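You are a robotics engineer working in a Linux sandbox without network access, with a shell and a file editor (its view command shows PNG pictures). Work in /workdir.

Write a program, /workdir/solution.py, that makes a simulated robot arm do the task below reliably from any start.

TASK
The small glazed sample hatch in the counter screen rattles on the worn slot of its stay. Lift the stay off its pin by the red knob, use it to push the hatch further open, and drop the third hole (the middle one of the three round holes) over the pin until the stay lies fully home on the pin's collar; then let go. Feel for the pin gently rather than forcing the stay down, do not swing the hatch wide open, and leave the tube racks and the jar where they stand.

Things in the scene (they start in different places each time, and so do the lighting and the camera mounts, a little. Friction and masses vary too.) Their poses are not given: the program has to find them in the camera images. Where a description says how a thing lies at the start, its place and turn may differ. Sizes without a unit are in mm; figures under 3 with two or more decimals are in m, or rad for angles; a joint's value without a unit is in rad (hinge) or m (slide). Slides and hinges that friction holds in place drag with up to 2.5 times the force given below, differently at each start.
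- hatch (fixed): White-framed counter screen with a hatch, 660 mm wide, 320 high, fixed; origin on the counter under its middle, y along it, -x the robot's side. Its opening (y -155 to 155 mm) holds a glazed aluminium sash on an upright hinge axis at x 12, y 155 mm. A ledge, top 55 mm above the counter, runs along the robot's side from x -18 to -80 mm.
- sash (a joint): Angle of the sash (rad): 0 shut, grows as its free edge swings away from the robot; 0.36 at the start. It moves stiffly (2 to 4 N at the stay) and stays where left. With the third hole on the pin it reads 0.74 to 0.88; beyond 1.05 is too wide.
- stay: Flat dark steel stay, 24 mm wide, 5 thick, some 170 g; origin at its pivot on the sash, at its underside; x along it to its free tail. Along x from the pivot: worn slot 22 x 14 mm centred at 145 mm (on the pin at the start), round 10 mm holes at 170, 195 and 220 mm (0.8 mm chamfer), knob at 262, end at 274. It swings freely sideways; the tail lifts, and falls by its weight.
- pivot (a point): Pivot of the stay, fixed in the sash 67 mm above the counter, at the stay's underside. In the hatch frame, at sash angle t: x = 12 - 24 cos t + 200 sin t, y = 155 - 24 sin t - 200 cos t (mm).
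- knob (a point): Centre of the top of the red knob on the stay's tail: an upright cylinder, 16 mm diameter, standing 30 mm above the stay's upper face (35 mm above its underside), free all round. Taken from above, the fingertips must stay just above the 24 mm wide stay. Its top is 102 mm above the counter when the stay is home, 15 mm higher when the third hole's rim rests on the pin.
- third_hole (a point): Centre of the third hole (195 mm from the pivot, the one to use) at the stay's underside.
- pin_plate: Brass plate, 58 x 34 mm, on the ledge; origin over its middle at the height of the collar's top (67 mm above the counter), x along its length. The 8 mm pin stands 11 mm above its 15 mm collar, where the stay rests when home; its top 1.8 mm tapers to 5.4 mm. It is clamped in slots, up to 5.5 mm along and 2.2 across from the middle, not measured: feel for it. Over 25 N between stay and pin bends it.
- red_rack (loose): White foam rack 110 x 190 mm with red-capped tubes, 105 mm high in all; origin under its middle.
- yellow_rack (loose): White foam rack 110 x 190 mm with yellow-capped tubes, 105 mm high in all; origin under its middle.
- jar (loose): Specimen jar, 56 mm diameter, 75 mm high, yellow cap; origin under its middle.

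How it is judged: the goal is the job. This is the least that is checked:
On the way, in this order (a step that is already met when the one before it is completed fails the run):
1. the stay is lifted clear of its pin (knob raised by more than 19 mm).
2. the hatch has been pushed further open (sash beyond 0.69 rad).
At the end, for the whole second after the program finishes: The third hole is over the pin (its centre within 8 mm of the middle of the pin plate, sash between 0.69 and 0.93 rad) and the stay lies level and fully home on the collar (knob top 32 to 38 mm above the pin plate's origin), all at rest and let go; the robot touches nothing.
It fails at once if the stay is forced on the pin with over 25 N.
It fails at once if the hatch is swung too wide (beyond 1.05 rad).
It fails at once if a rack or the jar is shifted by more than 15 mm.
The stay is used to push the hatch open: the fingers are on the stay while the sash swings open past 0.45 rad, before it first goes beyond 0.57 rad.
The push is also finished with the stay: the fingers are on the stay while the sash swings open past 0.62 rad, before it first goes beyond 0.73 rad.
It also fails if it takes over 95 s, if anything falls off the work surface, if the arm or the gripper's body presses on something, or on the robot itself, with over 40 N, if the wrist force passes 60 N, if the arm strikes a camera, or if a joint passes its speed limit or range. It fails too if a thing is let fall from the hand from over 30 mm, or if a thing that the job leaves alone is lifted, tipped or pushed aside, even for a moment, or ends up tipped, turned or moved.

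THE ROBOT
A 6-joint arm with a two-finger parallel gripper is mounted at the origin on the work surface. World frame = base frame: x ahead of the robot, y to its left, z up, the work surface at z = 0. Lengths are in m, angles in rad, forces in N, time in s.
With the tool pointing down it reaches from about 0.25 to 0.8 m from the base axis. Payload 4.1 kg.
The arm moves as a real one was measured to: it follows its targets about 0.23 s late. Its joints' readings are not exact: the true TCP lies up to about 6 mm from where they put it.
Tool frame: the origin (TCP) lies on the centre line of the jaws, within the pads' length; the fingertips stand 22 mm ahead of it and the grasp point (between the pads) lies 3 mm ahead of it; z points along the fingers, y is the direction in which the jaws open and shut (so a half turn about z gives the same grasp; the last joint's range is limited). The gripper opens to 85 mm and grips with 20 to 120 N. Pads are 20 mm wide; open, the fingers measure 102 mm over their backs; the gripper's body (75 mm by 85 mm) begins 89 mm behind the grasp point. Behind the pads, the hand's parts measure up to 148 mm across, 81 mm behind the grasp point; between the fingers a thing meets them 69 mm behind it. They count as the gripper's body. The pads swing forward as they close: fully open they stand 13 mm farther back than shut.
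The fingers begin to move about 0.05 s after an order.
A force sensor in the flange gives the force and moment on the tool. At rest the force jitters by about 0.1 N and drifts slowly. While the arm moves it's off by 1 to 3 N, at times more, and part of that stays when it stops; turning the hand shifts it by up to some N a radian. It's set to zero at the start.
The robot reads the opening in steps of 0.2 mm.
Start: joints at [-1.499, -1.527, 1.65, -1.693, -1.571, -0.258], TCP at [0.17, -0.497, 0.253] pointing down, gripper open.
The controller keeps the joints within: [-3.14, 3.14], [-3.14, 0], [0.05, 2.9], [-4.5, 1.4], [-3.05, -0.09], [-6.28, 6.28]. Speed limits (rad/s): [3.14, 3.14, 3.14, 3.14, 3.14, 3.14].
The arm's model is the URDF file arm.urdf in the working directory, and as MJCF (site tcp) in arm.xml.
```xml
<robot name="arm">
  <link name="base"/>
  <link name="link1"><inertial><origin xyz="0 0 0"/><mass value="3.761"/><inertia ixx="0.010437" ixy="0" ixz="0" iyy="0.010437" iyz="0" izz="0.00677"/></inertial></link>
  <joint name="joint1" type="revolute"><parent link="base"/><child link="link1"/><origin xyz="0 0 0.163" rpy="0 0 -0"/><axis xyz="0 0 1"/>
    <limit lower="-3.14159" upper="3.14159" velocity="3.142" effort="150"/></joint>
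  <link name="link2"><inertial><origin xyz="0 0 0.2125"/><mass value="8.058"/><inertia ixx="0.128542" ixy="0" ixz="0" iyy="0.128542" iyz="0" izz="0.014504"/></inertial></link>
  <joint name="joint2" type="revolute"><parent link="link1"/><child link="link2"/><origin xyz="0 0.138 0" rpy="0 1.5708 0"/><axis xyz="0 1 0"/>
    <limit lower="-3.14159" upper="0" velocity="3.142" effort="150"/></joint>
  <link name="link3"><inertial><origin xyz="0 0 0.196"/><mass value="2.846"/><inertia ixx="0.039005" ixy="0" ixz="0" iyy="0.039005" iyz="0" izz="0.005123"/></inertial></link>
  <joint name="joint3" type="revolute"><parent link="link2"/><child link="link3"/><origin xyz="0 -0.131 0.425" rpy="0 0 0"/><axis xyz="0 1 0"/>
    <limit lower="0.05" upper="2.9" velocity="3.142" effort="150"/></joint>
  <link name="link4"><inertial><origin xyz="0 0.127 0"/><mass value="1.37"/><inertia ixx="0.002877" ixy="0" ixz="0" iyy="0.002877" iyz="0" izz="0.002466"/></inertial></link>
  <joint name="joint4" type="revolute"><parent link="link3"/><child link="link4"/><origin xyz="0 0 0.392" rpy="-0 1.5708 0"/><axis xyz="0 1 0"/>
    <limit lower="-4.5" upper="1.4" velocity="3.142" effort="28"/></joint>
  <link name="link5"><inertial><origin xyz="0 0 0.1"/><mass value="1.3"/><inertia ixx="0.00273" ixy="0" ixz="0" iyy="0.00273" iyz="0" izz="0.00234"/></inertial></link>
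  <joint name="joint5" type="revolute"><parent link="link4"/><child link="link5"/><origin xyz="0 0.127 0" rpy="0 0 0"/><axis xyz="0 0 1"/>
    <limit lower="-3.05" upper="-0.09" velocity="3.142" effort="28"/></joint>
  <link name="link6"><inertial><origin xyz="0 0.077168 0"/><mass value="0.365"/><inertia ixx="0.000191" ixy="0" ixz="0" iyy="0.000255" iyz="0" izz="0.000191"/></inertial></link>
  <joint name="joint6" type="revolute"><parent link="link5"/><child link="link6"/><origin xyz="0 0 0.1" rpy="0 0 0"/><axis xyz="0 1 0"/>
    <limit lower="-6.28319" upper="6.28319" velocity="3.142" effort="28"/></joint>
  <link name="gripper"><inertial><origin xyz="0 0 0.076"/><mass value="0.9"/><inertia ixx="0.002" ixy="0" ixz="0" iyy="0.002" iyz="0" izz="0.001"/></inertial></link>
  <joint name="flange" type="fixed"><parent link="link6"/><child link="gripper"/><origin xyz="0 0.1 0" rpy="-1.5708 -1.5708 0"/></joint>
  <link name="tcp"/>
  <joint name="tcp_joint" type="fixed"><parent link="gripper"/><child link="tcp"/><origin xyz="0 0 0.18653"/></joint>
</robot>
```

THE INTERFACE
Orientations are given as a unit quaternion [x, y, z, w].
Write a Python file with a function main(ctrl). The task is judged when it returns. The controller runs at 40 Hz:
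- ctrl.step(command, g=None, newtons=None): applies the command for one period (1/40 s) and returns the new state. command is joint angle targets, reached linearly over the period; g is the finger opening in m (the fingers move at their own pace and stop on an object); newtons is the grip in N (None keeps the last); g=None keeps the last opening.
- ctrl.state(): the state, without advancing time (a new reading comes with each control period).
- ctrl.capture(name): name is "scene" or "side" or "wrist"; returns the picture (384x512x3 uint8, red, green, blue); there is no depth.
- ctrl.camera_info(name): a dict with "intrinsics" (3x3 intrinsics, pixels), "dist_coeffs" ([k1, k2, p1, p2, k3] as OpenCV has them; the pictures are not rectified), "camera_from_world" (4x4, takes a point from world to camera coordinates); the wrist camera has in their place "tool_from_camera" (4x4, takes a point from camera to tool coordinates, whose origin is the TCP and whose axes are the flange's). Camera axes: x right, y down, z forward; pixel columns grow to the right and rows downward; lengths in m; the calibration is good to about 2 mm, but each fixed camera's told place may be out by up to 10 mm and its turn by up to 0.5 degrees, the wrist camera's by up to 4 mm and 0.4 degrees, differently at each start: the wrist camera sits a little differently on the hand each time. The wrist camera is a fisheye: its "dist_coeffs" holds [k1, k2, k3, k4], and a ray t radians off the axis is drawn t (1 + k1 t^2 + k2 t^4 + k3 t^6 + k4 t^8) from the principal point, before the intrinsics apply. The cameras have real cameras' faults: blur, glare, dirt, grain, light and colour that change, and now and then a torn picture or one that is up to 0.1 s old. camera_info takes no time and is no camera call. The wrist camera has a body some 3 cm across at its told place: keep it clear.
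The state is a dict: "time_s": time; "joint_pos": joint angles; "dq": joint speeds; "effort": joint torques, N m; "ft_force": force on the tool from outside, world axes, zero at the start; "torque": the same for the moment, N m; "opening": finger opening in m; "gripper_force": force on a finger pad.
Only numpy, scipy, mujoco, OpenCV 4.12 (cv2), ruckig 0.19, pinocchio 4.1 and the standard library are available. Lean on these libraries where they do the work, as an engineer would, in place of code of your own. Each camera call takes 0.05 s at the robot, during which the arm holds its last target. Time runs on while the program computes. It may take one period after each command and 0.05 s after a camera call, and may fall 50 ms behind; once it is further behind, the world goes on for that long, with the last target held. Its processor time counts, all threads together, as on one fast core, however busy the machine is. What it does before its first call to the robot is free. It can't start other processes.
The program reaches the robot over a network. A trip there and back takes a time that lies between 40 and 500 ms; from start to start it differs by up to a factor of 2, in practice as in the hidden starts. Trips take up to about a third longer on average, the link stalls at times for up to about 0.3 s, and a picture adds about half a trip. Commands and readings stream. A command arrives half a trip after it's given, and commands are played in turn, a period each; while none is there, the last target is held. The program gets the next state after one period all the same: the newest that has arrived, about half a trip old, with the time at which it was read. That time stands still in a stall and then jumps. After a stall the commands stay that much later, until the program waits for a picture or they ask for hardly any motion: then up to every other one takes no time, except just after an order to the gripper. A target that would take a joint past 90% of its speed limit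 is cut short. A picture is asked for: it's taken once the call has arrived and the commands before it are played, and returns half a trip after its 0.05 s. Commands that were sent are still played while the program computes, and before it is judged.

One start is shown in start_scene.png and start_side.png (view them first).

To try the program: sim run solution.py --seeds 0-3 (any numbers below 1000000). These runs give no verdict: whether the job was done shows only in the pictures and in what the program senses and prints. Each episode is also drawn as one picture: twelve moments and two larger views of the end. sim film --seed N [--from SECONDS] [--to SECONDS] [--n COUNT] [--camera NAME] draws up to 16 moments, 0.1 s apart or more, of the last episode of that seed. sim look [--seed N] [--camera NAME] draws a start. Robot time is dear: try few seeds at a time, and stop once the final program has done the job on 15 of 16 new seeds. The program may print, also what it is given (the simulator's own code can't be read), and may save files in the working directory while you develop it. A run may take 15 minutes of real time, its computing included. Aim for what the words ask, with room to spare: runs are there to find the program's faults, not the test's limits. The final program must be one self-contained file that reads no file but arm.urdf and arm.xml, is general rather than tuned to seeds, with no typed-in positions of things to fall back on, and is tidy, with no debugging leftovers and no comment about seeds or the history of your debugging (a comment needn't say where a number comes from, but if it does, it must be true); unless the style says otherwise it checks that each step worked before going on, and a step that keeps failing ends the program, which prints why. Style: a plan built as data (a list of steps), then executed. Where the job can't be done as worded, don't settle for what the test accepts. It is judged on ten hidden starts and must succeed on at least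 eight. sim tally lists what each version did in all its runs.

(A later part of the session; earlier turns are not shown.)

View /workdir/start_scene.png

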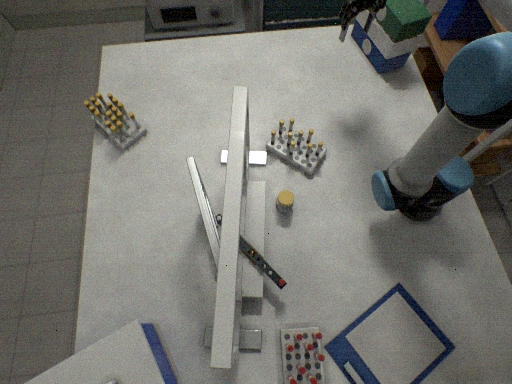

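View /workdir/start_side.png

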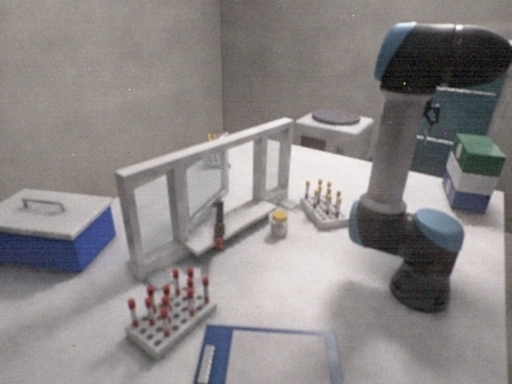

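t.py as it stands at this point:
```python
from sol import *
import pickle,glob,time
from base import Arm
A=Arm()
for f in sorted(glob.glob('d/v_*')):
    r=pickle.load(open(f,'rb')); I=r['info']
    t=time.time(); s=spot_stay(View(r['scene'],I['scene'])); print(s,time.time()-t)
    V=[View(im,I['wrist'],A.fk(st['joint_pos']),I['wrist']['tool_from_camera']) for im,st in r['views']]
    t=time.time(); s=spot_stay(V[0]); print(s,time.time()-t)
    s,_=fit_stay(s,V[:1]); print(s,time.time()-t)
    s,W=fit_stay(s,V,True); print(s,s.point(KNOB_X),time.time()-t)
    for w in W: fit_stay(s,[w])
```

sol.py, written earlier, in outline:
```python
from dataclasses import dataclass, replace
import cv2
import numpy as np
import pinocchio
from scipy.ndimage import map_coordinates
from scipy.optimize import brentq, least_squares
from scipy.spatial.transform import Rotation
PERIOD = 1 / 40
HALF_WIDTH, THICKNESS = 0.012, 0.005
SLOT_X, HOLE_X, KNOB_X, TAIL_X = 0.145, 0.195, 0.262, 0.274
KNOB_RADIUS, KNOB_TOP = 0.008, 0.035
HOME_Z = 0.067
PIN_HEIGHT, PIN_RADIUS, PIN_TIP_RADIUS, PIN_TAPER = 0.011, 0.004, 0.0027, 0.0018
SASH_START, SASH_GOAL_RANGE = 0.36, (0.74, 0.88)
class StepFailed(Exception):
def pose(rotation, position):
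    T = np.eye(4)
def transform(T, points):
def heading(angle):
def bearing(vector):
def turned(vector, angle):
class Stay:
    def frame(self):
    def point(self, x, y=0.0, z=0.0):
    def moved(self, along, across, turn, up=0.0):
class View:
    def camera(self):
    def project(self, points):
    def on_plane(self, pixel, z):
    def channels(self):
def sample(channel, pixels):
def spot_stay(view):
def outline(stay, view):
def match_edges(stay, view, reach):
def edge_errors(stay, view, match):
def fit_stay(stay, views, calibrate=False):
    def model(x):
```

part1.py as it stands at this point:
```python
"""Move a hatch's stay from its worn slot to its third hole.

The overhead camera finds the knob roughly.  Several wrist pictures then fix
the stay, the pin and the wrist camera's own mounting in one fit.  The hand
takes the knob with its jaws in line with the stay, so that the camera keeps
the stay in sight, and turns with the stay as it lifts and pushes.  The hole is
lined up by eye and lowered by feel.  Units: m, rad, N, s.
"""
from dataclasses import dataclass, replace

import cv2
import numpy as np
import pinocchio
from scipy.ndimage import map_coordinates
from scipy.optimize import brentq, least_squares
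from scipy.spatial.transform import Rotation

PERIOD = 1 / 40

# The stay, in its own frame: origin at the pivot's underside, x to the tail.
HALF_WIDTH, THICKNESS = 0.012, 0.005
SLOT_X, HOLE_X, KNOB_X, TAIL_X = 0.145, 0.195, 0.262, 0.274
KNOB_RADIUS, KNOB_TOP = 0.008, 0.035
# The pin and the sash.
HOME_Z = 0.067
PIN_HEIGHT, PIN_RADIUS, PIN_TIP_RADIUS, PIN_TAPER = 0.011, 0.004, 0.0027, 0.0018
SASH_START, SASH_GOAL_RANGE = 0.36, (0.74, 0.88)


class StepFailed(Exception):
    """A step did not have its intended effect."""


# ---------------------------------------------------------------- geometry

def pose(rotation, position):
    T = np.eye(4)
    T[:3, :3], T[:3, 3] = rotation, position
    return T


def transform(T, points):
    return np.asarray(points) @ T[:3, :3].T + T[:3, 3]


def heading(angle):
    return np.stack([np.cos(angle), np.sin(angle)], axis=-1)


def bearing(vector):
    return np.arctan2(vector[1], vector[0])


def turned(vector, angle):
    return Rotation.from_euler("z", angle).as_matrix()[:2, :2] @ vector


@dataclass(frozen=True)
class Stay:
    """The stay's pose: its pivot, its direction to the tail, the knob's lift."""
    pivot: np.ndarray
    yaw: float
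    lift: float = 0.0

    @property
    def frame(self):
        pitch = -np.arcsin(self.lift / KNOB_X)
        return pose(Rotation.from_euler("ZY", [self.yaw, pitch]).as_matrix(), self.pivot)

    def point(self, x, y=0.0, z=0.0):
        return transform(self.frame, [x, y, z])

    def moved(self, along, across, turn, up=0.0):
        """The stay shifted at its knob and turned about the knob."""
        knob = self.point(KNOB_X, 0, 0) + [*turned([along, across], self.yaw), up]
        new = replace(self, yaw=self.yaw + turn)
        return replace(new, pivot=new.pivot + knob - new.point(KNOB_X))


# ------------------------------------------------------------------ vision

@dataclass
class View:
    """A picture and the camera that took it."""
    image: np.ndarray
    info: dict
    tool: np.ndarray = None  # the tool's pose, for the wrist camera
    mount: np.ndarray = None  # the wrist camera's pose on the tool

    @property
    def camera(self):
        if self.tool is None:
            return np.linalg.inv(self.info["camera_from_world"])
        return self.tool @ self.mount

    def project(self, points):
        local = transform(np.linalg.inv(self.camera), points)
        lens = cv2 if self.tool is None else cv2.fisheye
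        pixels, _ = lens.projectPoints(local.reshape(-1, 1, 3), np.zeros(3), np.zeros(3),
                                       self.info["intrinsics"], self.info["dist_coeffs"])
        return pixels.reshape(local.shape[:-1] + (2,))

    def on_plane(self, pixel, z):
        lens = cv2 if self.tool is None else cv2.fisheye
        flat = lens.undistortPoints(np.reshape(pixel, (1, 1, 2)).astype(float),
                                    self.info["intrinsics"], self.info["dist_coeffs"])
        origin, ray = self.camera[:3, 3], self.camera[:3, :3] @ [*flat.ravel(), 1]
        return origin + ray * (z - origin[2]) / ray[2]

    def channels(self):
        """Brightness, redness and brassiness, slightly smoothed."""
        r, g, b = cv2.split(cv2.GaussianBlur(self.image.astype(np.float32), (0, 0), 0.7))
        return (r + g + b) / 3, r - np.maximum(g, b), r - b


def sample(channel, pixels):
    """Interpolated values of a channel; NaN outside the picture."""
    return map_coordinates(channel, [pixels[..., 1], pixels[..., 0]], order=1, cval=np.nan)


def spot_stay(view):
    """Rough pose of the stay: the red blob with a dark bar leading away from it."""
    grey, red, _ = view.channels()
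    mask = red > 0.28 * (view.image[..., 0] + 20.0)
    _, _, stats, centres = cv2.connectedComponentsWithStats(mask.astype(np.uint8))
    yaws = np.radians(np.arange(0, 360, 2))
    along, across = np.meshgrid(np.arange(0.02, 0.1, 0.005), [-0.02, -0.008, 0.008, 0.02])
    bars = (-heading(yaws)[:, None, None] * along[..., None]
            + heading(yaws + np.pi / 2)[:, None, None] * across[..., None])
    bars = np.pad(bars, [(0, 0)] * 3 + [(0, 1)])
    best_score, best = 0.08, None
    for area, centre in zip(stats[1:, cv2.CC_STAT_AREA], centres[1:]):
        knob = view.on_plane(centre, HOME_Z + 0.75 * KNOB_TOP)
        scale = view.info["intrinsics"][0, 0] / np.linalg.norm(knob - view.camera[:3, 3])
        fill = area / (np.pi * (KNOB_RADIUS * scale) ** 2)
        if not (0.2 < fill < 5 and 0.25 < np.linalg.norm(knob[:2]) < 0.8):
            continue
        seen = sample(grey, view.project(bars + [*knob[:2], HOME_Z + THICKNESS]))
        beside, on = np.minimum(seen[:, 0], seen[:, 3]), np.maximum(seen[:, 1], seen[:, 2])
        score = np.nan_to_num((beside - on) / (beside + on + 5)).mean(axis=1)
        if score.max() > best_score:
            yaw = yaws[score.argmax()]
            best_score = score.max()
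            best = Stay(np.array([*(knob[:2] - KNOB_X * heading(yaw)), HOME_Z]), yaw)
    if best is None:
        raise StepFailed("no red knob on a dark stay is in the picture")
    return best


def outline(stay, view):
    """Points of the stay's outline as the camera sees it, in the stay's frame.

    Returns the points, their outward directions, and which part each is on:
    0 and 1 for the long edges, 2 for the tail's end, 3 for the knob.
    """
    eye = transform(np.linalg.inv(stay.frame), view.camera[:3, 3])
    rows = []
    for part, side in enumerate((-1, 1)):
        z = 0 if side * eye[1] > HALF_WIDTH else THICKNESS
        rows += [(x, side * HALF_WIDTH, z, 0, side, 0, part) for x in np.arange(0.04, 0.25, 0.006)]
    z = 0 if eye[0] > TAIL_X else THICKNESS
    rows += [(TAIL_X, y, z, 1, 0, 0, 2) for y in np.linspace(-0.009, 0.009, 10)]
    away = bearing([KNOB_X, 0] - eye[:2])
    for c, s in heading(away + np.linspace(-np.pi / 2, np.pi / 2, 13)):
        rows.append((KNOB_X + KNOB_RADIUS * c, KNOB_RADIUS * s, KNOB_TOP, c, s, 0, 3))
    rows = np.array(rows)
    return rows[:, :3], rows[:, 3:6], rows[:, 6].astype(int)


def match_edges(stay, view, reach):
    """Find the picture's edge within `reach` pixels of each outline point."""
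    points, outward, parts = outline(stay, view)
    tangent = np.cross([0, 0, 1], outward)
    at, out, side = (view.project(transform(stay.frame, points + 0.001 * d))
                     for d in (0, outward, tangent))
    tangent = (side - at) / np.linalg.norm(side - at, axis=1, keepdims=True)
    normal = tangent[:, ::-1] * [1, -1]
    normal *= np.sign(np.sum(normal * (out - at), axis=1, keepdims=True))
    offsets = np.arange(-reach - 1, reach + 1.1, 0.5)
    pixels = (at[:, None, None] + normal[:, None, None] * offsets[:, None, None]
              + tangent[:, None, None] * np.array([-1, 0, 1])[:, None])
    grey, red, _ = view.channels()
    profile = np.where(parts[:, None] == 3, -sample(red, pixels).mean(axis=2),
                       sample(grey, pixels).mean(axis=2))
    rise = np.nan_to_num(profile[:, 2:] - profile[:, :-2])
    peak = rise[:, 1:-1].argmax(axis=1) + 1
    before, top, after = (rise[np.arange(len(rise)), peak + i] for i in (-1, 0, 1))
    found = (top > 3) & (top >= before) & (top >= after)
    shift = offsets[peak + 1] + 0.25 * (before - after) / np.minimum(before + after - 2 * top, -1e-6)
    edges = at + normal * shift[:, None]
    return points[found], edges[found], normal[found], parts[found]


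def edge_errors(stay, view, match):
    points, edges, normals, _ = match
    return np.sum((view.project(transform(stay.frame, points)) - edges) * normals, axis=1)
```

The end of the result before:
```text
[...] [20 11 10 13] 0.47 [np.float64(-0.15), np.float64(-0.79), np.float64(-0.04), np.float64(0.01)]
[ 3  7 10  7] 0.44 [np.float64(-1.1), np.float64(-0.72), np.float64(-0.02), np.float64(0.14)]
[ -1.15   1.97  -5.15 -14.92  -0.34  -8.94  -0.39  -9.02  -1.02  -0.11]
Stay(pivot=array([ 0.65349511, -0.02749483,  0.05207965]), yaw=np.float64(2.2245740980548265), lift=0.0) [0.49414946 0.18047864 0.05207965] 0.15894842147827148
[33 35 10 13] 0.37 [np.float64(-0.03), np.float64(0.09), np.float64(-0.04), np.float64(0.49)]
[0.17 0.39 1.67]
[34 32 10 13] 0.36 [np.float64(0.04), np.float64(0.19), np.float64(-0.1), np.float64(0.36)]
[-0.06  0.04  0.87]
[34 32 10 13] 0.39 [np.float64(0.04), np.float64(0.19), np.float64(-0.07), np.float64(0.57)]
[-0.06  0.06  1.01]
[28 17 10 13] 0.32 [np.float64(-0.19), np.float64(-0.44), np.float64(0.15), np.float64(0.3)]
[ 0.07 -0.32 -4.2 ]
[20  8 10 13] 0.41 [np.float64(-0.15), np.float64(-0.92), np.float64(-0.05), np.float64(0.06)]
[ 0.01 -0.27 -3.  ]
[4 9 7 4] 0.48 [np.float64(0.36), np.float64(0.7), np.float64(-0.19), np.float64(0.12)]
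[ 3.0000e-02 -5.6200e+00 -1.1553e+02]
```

```bash
cd /workdir; cat >> t.py <<'E'
    L=[]
    for w in (W[0],W[1],W[3]):
        m=match_edges(s,w,3); e=edge_errors(s,w,m)
        for p in range(4): print(p,e[m[3]==p].round(1))
        im=cv2.resize((255*(w.image[...,::-1]/np.percentile(w.image,99)).clip(0,1)).astype(np.uint8),None,fx=5,fy=5,interpolation=cv2.INTER_CUBIC)
        for p in w.project(transform(s.frame,m[0])): cv2.circle(im,tuple(np.round(p*5+2).astype(int)),2,(0,255,0),-1)
        for p in m[1]: cv2.circle(im,tuple(np.round(p*5+2).astype(int)),1,(255,0,255),-1)
        L.append(im[800:1200,:1400] if w is not W[3] else np.rot90(im[600:1920,950:1350],-1)[:,:1320])
    L[2]=np.pad(L[2],((0,0),(0,80),(0,0)))
    cv2.imwrite('m1.png',np.vstack(L))
E
python3 t.py | tail -22
```

View /workdir/m1.png

```text
 -0.4  0.1 -0.1 -0.4 -0.3 -0.1 -0.3 -0.4 -0.1  0.1  0.4  0.2  0.1  0.4
  0.2 -0.1 -1.3  0.   0.4  0.1]
1 [-0.2 -0.2 -0.3 -0.  -0.  -0.3  0.  -0.3 -0.1  0.  -0.4  0.   0.2  0.1
  0.3  0.4  0.1  0.3  0.1  0.3  0.4  0.2  0.5  0.1 -2.9 -0.3  0.1 -0.1
 -0.3 -0.5 -0.8 -0.8 -0.6 -0.9 -0.5]
2 [-0.2 -0.3 -0.4 -0.3 -0.  -0.  -0.1 -0.1 -0.3 -0.4]
3 [-0.   0.   0.1  0.5  0.7  0.8  1.   1.1  1.1  1.1  1.   0.9  0.8]
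0 [ 0.1  0.2  0.3  0.4  0.5  0.4  0.4  0.   0.1 -0.  -0.1 -0.1 -0.1  0.3
  0.2  0.1 -0.  -0.1 -0.2  0.   0.1 -0.  -0.1 -0.3 -0.1 -0.  -0.2 -0.4
 -0.  -0.2 -0.4 -0.1 -0.4 -0.4]
1 [-0.1  0.1  0.4  0.   0.1  0.3  0.1  0.1  0.3  0.3  0.1  0.4  0.5  0.2
  0.5  0.6  0.2  0.5  0.4  0.5  0.6  0.5  0.6  0.6  0.3 -0.9  0.5  0.6
  0.2  0.3 -1.  -0.7 -1.  -0.7 -1.1]
2 [-0.1 -0.1  0.3  0.1  0.  -0.1 -0.3 -0.2  0.1  0. ]
3 [-0.3 -0.2 -0.1  0.   0.1  0.1  0.4  0.6  0.8  0.8  0.9  0.9  0.9]
0 [ 3.  -3.2  0.3  0.1 -0.   0.4 -0.1 -0.1  0.3  0.  -0.1  0.3  0.  -0.1
  0.3 -0.  -0.3  0.  -0.1 -0.4 -0.1 -0.2 -0.4 -0.1 -0.4  0.1 -0.2 -0.3
 -0.1 -0.4]
1 [ 2.1 -0.5 -0.5 -0.8 -0.5 -0.8 -0.5 -3.2 -0.6 -0.5 -0.4 -0.6 -0.4 -0.5
 -0.2 -0.5 -0.2 -0.4 -0.3]
2 [ 0.1  0.1  0.  -0.  -0.1  0.   0.3  0.3  0.2  0.1]
3 [ 0.8  0.9  0.8  0.6  0.6  0.6  0.5  0.4  0.2  0.1  0.  -0.2 -0.2]
```

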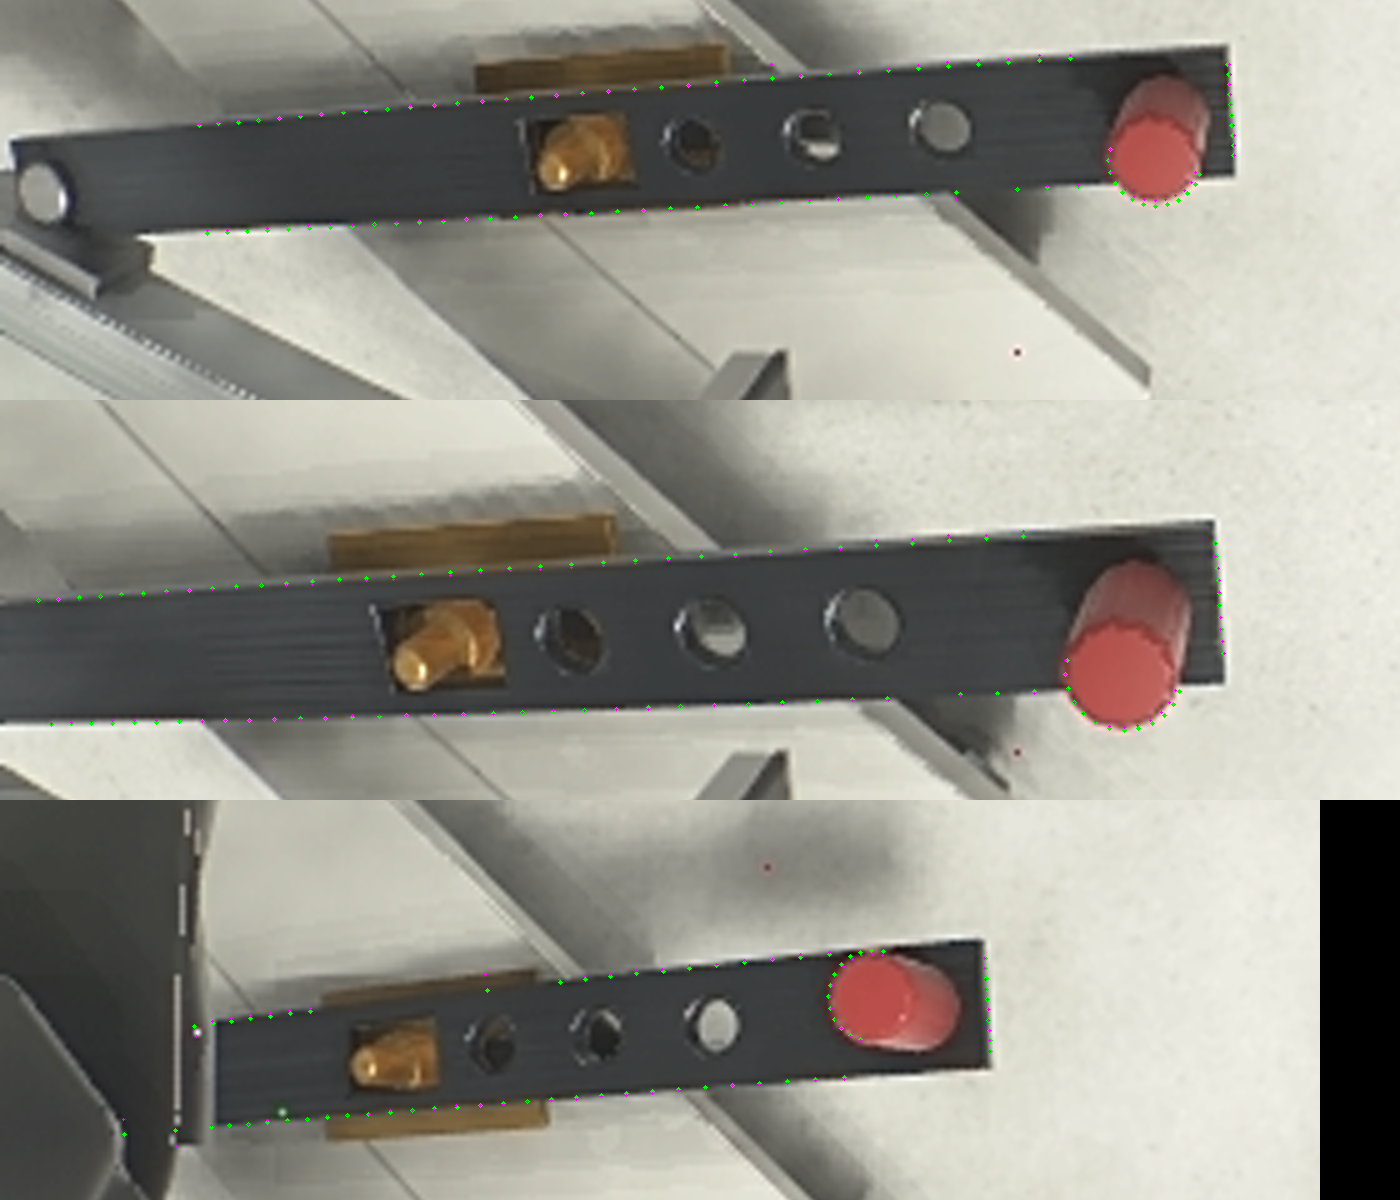

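```bash
cd /workdir; cat > part3.py <<'E'


# ------------------------------------------------------------------- robot

class Robot:
    """Smooth tool motions and readings taken at rest."""

    def __init__(self, ctrl):
        self.model = pinocchio.buildModelFromUrdf("arm.urdf")
        self.data = self.model.createData()
        self.tcp = self.model.getFrameId("tcp")
        self.ctrl = ctrl
        self.state = ctrl.state()
        self.target = np.array(self.state["joint_pos"])
        self.lens = ctrl.camera_info("wrist")
        self.mount = self.lens["tool_from_camera"]

    def forward(self, joints):
        pinocchio.framesForwardKinematics(self.model, self.data, np.asarray(joints))
        return self.data.oMf[self.tcp].homogeneous.copy()

    def inverse(self, goal):
        """Joint angles for a tool pose, on the branch of the present target."""
        joints = self.target.copy()
        for _ in range(100):
            now = self.forward(joints)
            error = np.r_[goal[:3, 3] - now[:3, 3], pinocchio.log3(goal[:3, :3] @ now[:3, :3].T)]
            if np.linalg.norm(error) < 1e-7:
                return joints
            change = np.linalg.solve(pinocchio.computeFrameJacobian(
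                self.model, self.data, joints, self.tcp, pinocchio.LOCAL_WORLD_ALIGNED), error)
            joints += change * min(1, 0.2 / np.abs(change).max())
        raise StepFailed("a pose is out of reach")

    @property
    def tool(self):
        """The tool's pose as last read."""
        return self.forward(self.state["joint_pos"])

    def command(self, joints, **gripper):
        self.target = joints
        self.state = self.ctrl.step(joints, **gripper)

    def sweep(self, joints_at, seconds):
        """Play a path given as joint angles over 0..1, starting and ending smoothly."""
        for t in np.linspace(0, 1, max(2, round(seconds / PERIOD)) + 1)[1:]:
            self.command(joints_at(t ** 3 * (10 - 15 * t + 6 * t * t)))

    def move(self, goal, speed=0.15):
        """Move in joint space, at about `speed` on average."""
        start, end = self.target, self.inverse(goal)
        length = np.linalg.norm(goal[:3, 3] - self.forward(start)[:3, 3])
        seconds = max(0.5, length / speed, np.abs(end - start).max() / 0.9)
        self.sweep(lambda s: start + s * (end - start), seconds)

    def settle(self):
        """Hold the target until the arm has reached it, or has stopped short of it."""
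        for i in range(round(3 / PERIOD)):
            self.command(self.target)
            error = np.abs(self.state["joint_pos"] - self.target).max()
            if error < 3e-4:
                return
        raise StepFailed("the arm does not reach its target")

    def look(self):
        self.settle()
        image = self.ctrl.capture("wrist")
        self.command(self.target)
        return View(image, self.lens, self.tool, self.mount)


def hand_pose(stay, height, along=0.0, across=0.0, turn=0.0):
    """Tool pose over the knob: jaws in line with the stay, camera away from the screen."""
    rotation = Rotation.from_euler("ZX", [np.pi / 2 + turn, np.pi]).as_matrix()
    return stay.frame @ pose(rotation, [KNOB_X + along, across, height])
E
cat part1.py part2.py part3.py > p2.py; cat >> p2.py <<'E'
import pickle
def main(ctrl):
    R=Robot(ctrl); sv=View(ctrl.capture("scene"),ctrl.camera_info("scene")); s=spot_stay(sv)
    T=R.tool; T[2,3]=0.40; R.move(T,0.2)
    R.move(hand_pose(s,0.335,0.03),0.3)
    R.move(hand_pose(s,0.14),0.18)
    V=[R.look()]; s,_=fit_stay(spot_stay(V[0]),V)
    for a in [(0.085,0,0,1.4),(0.085,0.05,0,0.9),(0.09,0.07,0,0),(0.09,0,0.06,-0.5),(0.09,-0.03,0.04,0),(0.07,0,0,0)]:
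        R.move(hand_pose(s,*a)); V.append(R.look()); print(R.state["time_s"],R.target.round(2))
    k=s.point(KNOB_X)
    pickle.dump([v.__dict__ for v in V],open(f"d/s_{int(k[0]*1000)}_{int(k[1]*1000)}.pkl","wb"))
E
sim run p2.py --seeds 3-7;  python3 -c "
import pickle,glob,cv2,numpy as np
L=[]
for j,f in enumerate(sorted(glob.glob('d/s_*'))[:2]):
    V=[v['image'][...,::-1] for v in pickle.load(open(f,'rb'))]
    L+=[np.hstack(V[1:4]),np.hstack(V[4:])]
cv2.imwrite(f'm1.png',np.vstack(L))
"
```

View /workdir/m1.png

```text
seed 3: ran (21.02 s, 0.07 s of it while the program computed)
  peaks (forces smoothed over 0.04 s; joint_speed as a share of its limit): {'wrist_N': 1.37, 'joint_speed': 0.52}
  printed:
    [32 35 10  3] 0.53 [np.float64(0.62), np.float64(0.42), np.float64(0.0), np.float64(1.73)]
    [ 0.05 -0.98 12.18]
    9.0333 [-0.41 -1.61  2.   -1.96 -1.57  0.49]
    11.0833 [-0.37 -1.71  2.09 -1.95 -1.57  1.02]
    13.6083 [-0.35 -1.76  2.12 -1.93 -1.57  1.94]
    15.6333 [-0.54 -1.7   2.06 -1.94 -1.57  2.25]
    17.6667 [-0.51 -1.6   1.98 -1.95 -1.57  1.78]
    19.4833 [-0.41 -1.59  2.03 -2.   -1.57  1.89]
seed 4: ran (20.2 s, 0.07 s of it while the program computed)
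  peaks (forces smoothed over 0.04 s; joint_speed as a share of its limit): {'wrist_N': 1.38, 'joint_speed': 0.52}
  printed:
    [35 31 10  3] 0.42 [np.float64(0.28), np.float64(0.4), np.float64(0.01), np.float64(1.58)]
    [-0.55 -1.37 -6.47]
    9.2417 [-0.03 -1.26  1.59 -1.91 -1.57  1.06]
    11.175 [ 0.04 -1.3   1.65 -1.92 -1.57  1.63]
    13.4333 [ 0.07 -1.32  1.67 -1.91 -1.57  2.55]
    15.275 [-0.1  -1.38  1.74 -1.93 -1.57  2.89]
    17.15 [-0.11 -1.31  1.65 -1.91 -1.57  2.38]
    18.7333 [-0.03 -1.24  1.62 -1.94 -1.57  2.46]
seed 5: ran (20.26 s, 0.1 s of it while the program computed)
  peaks (forces smoothed over 0.04 s; joint_speed as a share of its limit): {'wrist_N': 1.37, 'joint_speed': 0.52}
  printed:
    [29 26 10  6] 0.54 [np.float64(0.46), np.float64(0.72), np.float64(0.01), np.float64(1.31)]
    [-0.41 -0.44  1.75]
    9.0917 [-0.07 -1.36  1.73 -1.94 -1.57  0.94]
    11.025 [-0.   -1.42  1.8  -1.95 -1.57  1.5 ]
    13.325 [ 0.02 -1.45  1.82 -1.94 -1.57  2.43]
    15.2083 [-0.16 -1.48  1.86 -1.94 -1.57  2.75]
    17.1833 [-0.16 -1.4   1.77 -1.93 -1.57  2.24]
    18.8 [-0.07 -1.35  1.75 -1.98 -1.57  2.34]
seed 6: ran (22.03 s, 0.1 s of it while the program computed)
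  peaks (forces smoothed over 0.04 s; joint_speed as a share of its limit): {'wrist_N': 1.52, 'joint_speed': 0.52}
  printed:
    [35 35 10  4] 0.39 [np.float64(0.22), np.float64(0.29), np.float64(0.03), np.float64(1.41)]
    [1.56 1.82 2.56]
    9.4 [-0.2  -1.49  1.87 -1.96 -1.57  0.77]
    11.6083 [-0.14 -1.56  1.95 -1.96 -1.57  1.33]
    14.1833 [-0.11 -1.59  1.97 -1.95 -1.57  2.26]
    16.45 [-0.31 -1.6   1.97 -1.95 -1.57  2.56]
    18.5667 [-0.3  -1.51  1.89 -1.95 -1.57  2.07]
    20.475 [-0.2  -1.47  1.9  -2.   -1.57  2.17]
seed 7: ran (21.75 s, 0.06 s of it while the program computed)
  peaks (forces smoothed over 0.04 s; joint_speed as a share of its limit): {'wrist_N': 1.38, 'joint_speed': 0.53}
  printed:
    [35  7 10 13] 0.4 [np.float64(0.01), np.float64(1.57), np.float64(0.04), np.float64(0.72)]
    [ 0.39  1.57 50.62]
    9.5333 [-0.12 -1.43  1.81 -1.95 -1.57  0.9 ]
    11.775 [-0.06 -1.49  1.88 -1.96 -1.57  1.47]
    14.3 [-0.03 -1.52  1.9  -1.95 -1.57  2.4 ]
    16.3417 [-0.22 -1.55  1.93 -1.95 -1.57  2.71]
    18.3833 [-0.22 -1.47  1.84 -1.94 -1.57  2.21]
    20.225 [-0.12 -1.42  1.84 -1.99 -1.57  2.3 ]
seed 3 drawn, picture: /workdir/pics/film_8_3.png
seed 4 drawn, picture: /workdir/pics/film_8_4.png
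seed 5 drawn, picture: /workdir/pics/film_8_5.png
seed 6 drawn, picture: /workdir/pics/film_8_6.png
seed 7 drawn, picture: /workdir/pics/film_8_7.png
5 run
```

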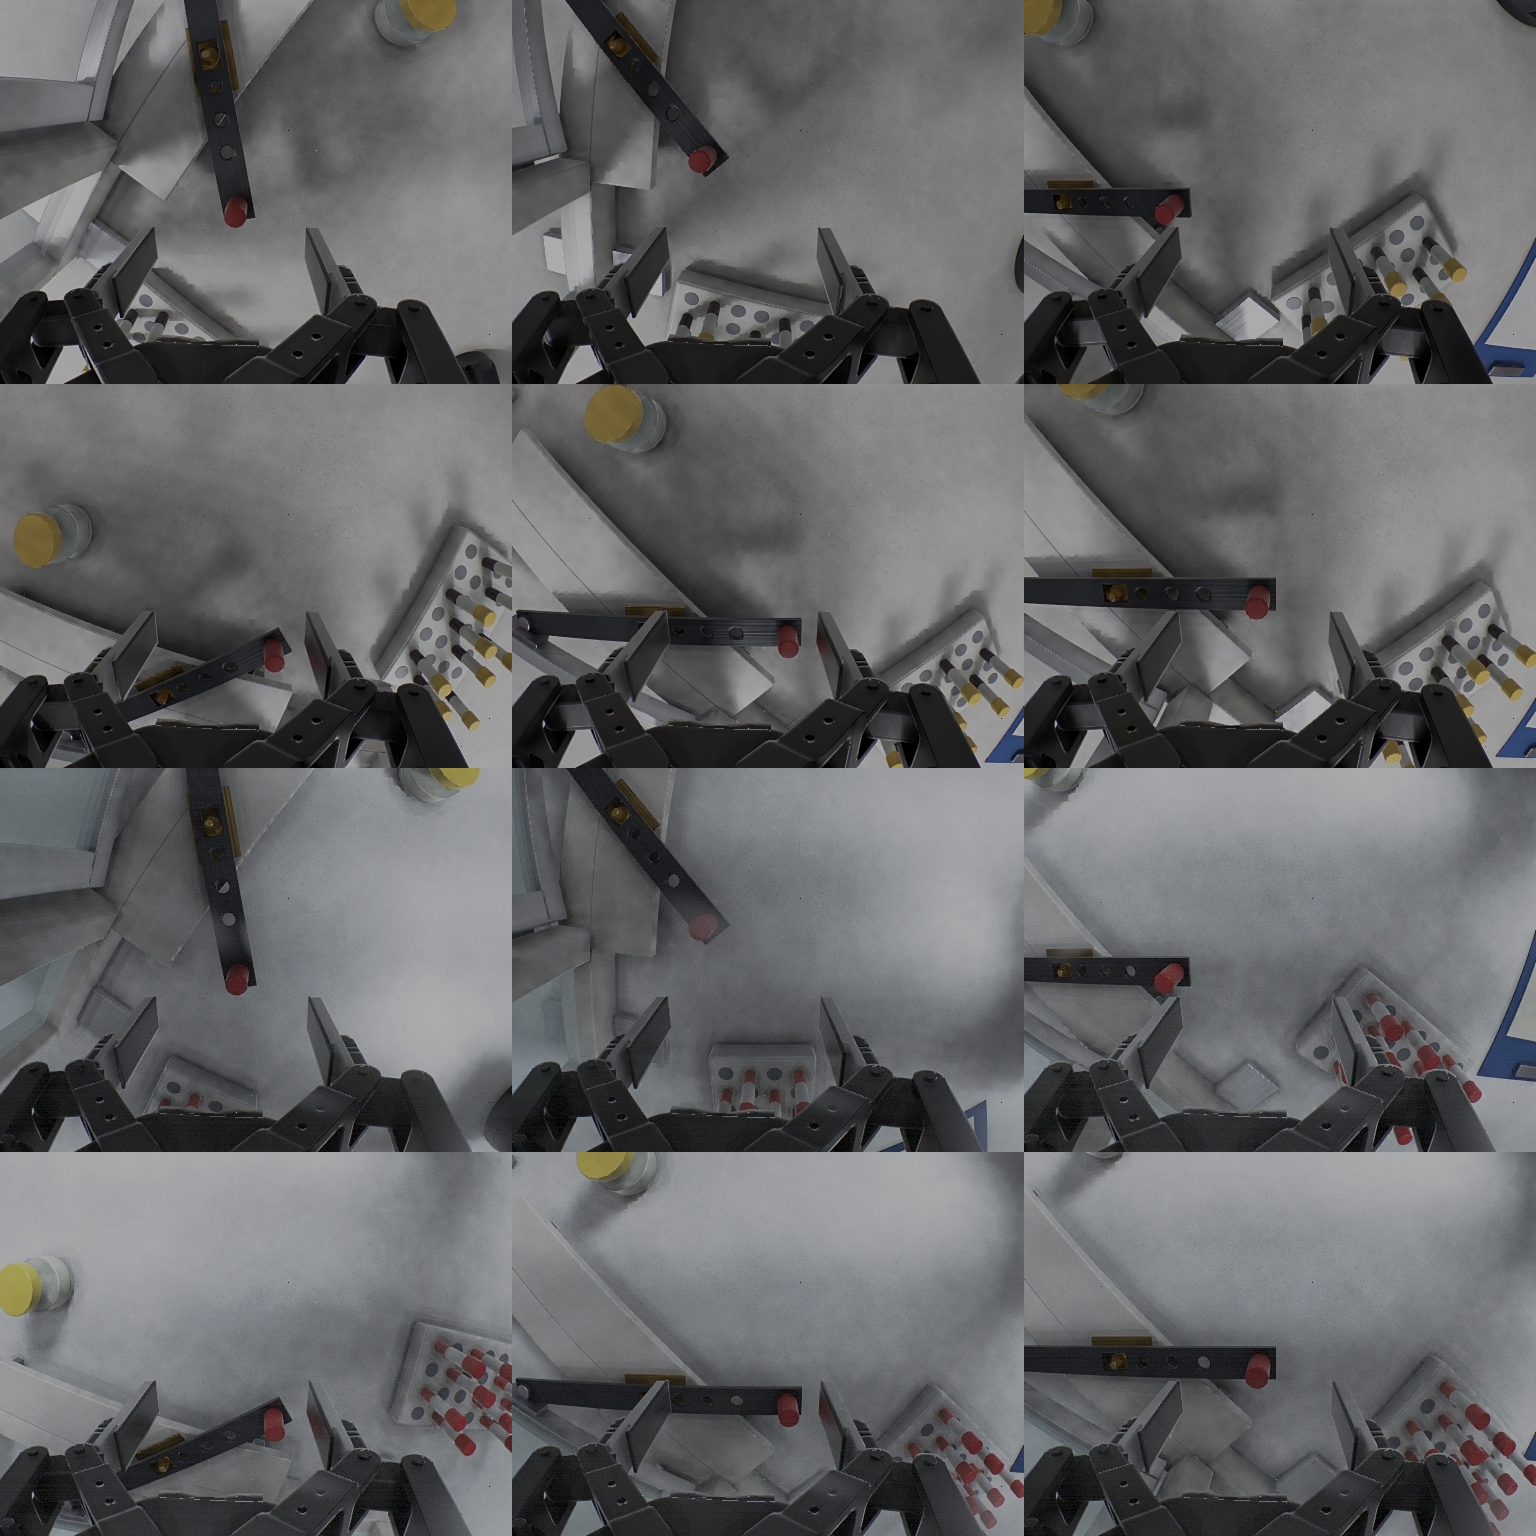

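```bash
cd /workdir; python3 - <<'E'
s=open('part1.py').read()
s=s.replace('''    Returns the points, their outward directions, and which part each is on:
    0 and 1 for the long edges, 2 for the tail's end, 3 for the knob.''','''    Returns the points, their outward directions, and which part each is on:
    0 and 1 for the long edges, 2 for the tail's end, 3 for the knob.''')
s=s.replace('''def edge_errors(stay, view, match):
    points, edges, normals, _ = match
    return np.sum((view.project(transform(stay.frame, points)) - edges) * normals, axis=1)''','''def edge_errors(stay, view, match, bias):
    """Pixel errors; blur makes upper edges, lower edges and the knob look `bias` too small."""
    points, edges, normals, _ = match
    kind = np.searchsorted([THICKNESS / 2, KNOB_TOP / 2], points[:, 2])
    return np.sum((view.project(transform(stay.frame, points)) - edges) * normals, axis=1) - bias[kind]''')
open('part1.py','w').write(s)
E
cat > part2.py <<'E'


def fit_stay(stay, views, calibrate=False, tilt=0):
    spread = np.array([1, 1, 1, 0.02, 0.02, 0.2] + calibrate * ([0.003] + 3 * [0.002] + 3 * [0.004]+[tilt]))

    def model(x):
        x = x * spread
        if not calibrate:
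            return stay.moved(*x[3:]), views
        change = pose(Rotation.from_rotvec(x[10:13]).as_matrix(), x[7:10])
        return replace(stay,lift=x[13]).moved(*x[3:7]), [replace(v, mount=v.mount @ change) for v in views]

    def errors(x):
        fitted, seen = model(x)
        return [edge_errors(fitted, v, m, x[:3]) for v, m in zip(seen, matches)]

    x = np.zeros(len(spread))
    for reach in (10, 5, 2):
        fitted, seen = model(x)
        matches = [match_edges(fitted, v, reach) for v in seen]
        x = least_squares(lambda x: np.concatenate(errors(x) + [0.7 * x]), x,
                          loss="cauchy", f_scale=reach / 4, max_nfev=15).x
    if calibrate:
      e=np.concatenate(errors(x))
      print(len(views),np.mean(abs(e)<1).round(2),np.sqrt(np.mean(e[abs(e)<1]**2)).round(2),x[:3].round(2),(x*spread*1000)[6:].round(1),(model(x)[0].point(KNOB_X)*1000).round(1),np.degrees(model(x)[0].yaw).round(2))
    return model(x)
E
cat part1.py part2.py > sol.py
cat > t.py <<'E'
from sol import *
import pickle,glob,time
np.set_printoptions(linewidth=200,suppress=True)
L=[]
for f in sorted(glob.glob('d/s_*')):
    V=[View(**v) for v in pickle.load(open(f,'rb'))]
    s0=spot_stay(V[0]); s0,_=fit_stay(s0,V[:1]); print(f)
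    for idx,t in (([0,1,3,6],0),([0,1,2,3,6],0),([0,1,2,3,5,6],0),(range(7),0.002),(range(7),0)):
        s,W=fit_stay(s0,[V[i] for i in idx],True,t)
    row=[]
    for w in W:
        c=w.project(s.point(SLOT_X,0,0.008)); im=cv2.getRectSubPix(w.image[...,::-1].copy(),(40,40),tuple(c))
        row.append(cv2.resize((255*(im/np.percentile(im,99.7)).clip(0,1)).astype(np.uint8),None,fx=6,fy=6,interpolation=cv2.INTER_CUBIC))
    L.append(np.hstack(row))
cv2.imwrite('m1.png',np.vstack(L))
E
python3 t.py
```

View /workdir/m1.png

```text
d/s_462_-52.pkl
4 0.94 0.33 [0.72 0.69 1.61] [-0.   0.5  0.1  0.  -1.6 -4.9 10.2  0. ] [462.7 -53.   67. ] 138.19
5 0.97 0.34 [1.05 0.24 1.57] [-0.3  1.5 -0.4 -0.2 -2.8 -8.4 11.   0. ] [462.4 -53.1  66.7] 138.09
6 0.92 0.35 [0.95 0.38 1.61] [-0.3  1.1 -0.4 -0.3 -2.4 -6.4 10.   0. ] [462.4 -53.1  66.7] 138.18
7 0.92 0.36 [0.92 0.54 1.71] [-2.2 -0.3 -0.1 -0.6 -2.  -1.5 10.   2.9] [462.2 -52.9  67.7] 138.37
7 0.91 0.37 [0.94 0.51 1.72] [-0.2  1.  -0.5 -0.2 -2.7 -6.2 10.1  0. ] [462.3 -53.   66.8] 138.18
d/s_515_31.pkl
4 0.97 0.36 [0.7  0.4  1.68] [ 0.8 -1.5 -0.   0.4  0.6 -1.2 10.5  0. ] [516.2  30.4  67.8] 133.45
5 0.97 0.36 [0.89 0.04 1.42] [-0.2 -1.2 -0.6 -0.2 -0.5 -0.9 12.2  0. ] [515.9  30.2  66.8] 133.36
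6 0.94 0.34 [ 0.95 -0.23  1.19] [-0.5 -1.  -0.4 -0.4 -0.4 -1.7 14.6  0. ] [515.9  30.2  66.5] 133.21
7 0.92 0.33 [0.65 0.02 1.36] [-2.  -1.5 -0.2 -0.7  0.1  0.3 15.5  2.3] [515.8  30.4  67.2] 133.34
7 0.92 0.35 [ 0.73 -0.08  1.23] [-0.6 -0.6 -0.4 -0.4 -0.2 -3.  15.4  0. ] [515.9  30.3  66.4] 133.19
d/s_535_68.pkl
4 0.9 0.34 [1.15 0.37 1.47] [  0.3   3.1   1.1   0.3   1.4 -12.8  16.5   0. ] [535.7  68.6  67.3] 129.84
5 0.91 0.33 [ 1.43 -0.04  1.29] [ -0.1   3.5   0.6   0.1   0.7 -13.9  15.6   0. ] [535.4  68.6  66.9] 129.81
6 0.94 0.41 [ 0.87 -0.13  1.11] [-1.9  2.4  0.1 -0.5  0.9 -7.9 15.8  0. ] [535.5  68.4  65.1] 129.78
7 0.88 0.37 [0.56 0.05 1.13] [-6.   0.7  0.1 -0.3  1.6 -1.3 15.5  3.9] [535.2  68.6  64.9] 130.11
7 0.86 0.35 [ 0.54 -0.16  0.97] [-2.3  2.  -0.  -0.6  0.6 -6.  15.4  0. ] [535.4  68.4  64.7] 129.83
d/s_561_94.pkl
4 0.95 0.35 [0.4  0.41 1.14] [-3.8 -0.9  3.3 -0.3  0.1 -2.4  7.6  0. ] [565.5  96.7  63.2] 131.44
5 0.98 0.36 [0.44 0.39 1.12] [-4.1 -0.8  3.  -0.3 -0.5 -2.6  8.7  0. ] [565.4  96.7  62.9] 131.4
6 0.95 0.35 [0.39 0.25 1.07] [-4.3 -0.4  3.1 -0.3 -0.1 -4.   9.8  0. ] [565.5  96.7  62.7] 131.29
7 0.95 0.33 [0.49 0.1  1.03] [-6.4 -1.1  2.5 -0.1 -2.  -1.5  9.2  1.8] [565.4  96.7  62.3] 131.43
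7 0.95 0.35 [0.44 0.17 1.03] [-4.8 -0.7  2.7 -0.2 -1.2 -2.6  9.8  0. ] [565.5  96.7  62.2] 131.27
d/s_604_117.pkl
4 0.96 0.27 [ 0.43 -0.19  1.14] [-5.2 -0.   1.5 -0.2  0.7 -2.  12.4  0. ] [606.8 119.1  61.8] 126.82
5 0.96 0.29 [ 0.44 -0.22  1.15] [-5.5  0.3  1.3 -0.2  0.2 -2.6 13.5  0. ] [606.7 119.1  61.5] 126.76
6 0.96 0.28 [ 0.4  -0.3   1.04] [-6.5  0.4  0.8 -0.1 -0.8 -2.8 14.4  0. ] [606.8 119.   60.5] 126.69
7 0.96 0.26 [ 0.33 -0.26  1.08] [-8.3 -0.4  0.7 -0.1 -1.   0.3 14.3  1.9] [606.7 119.1  60.6] 126.82
7 0.96 0.27 [ 0.38 -0.31  1.  ] [-6.7  0.3  0.6 -0.1 -1.2 -2.3 14.4  0. ] [606.8 119.   60.3] 126.69
```

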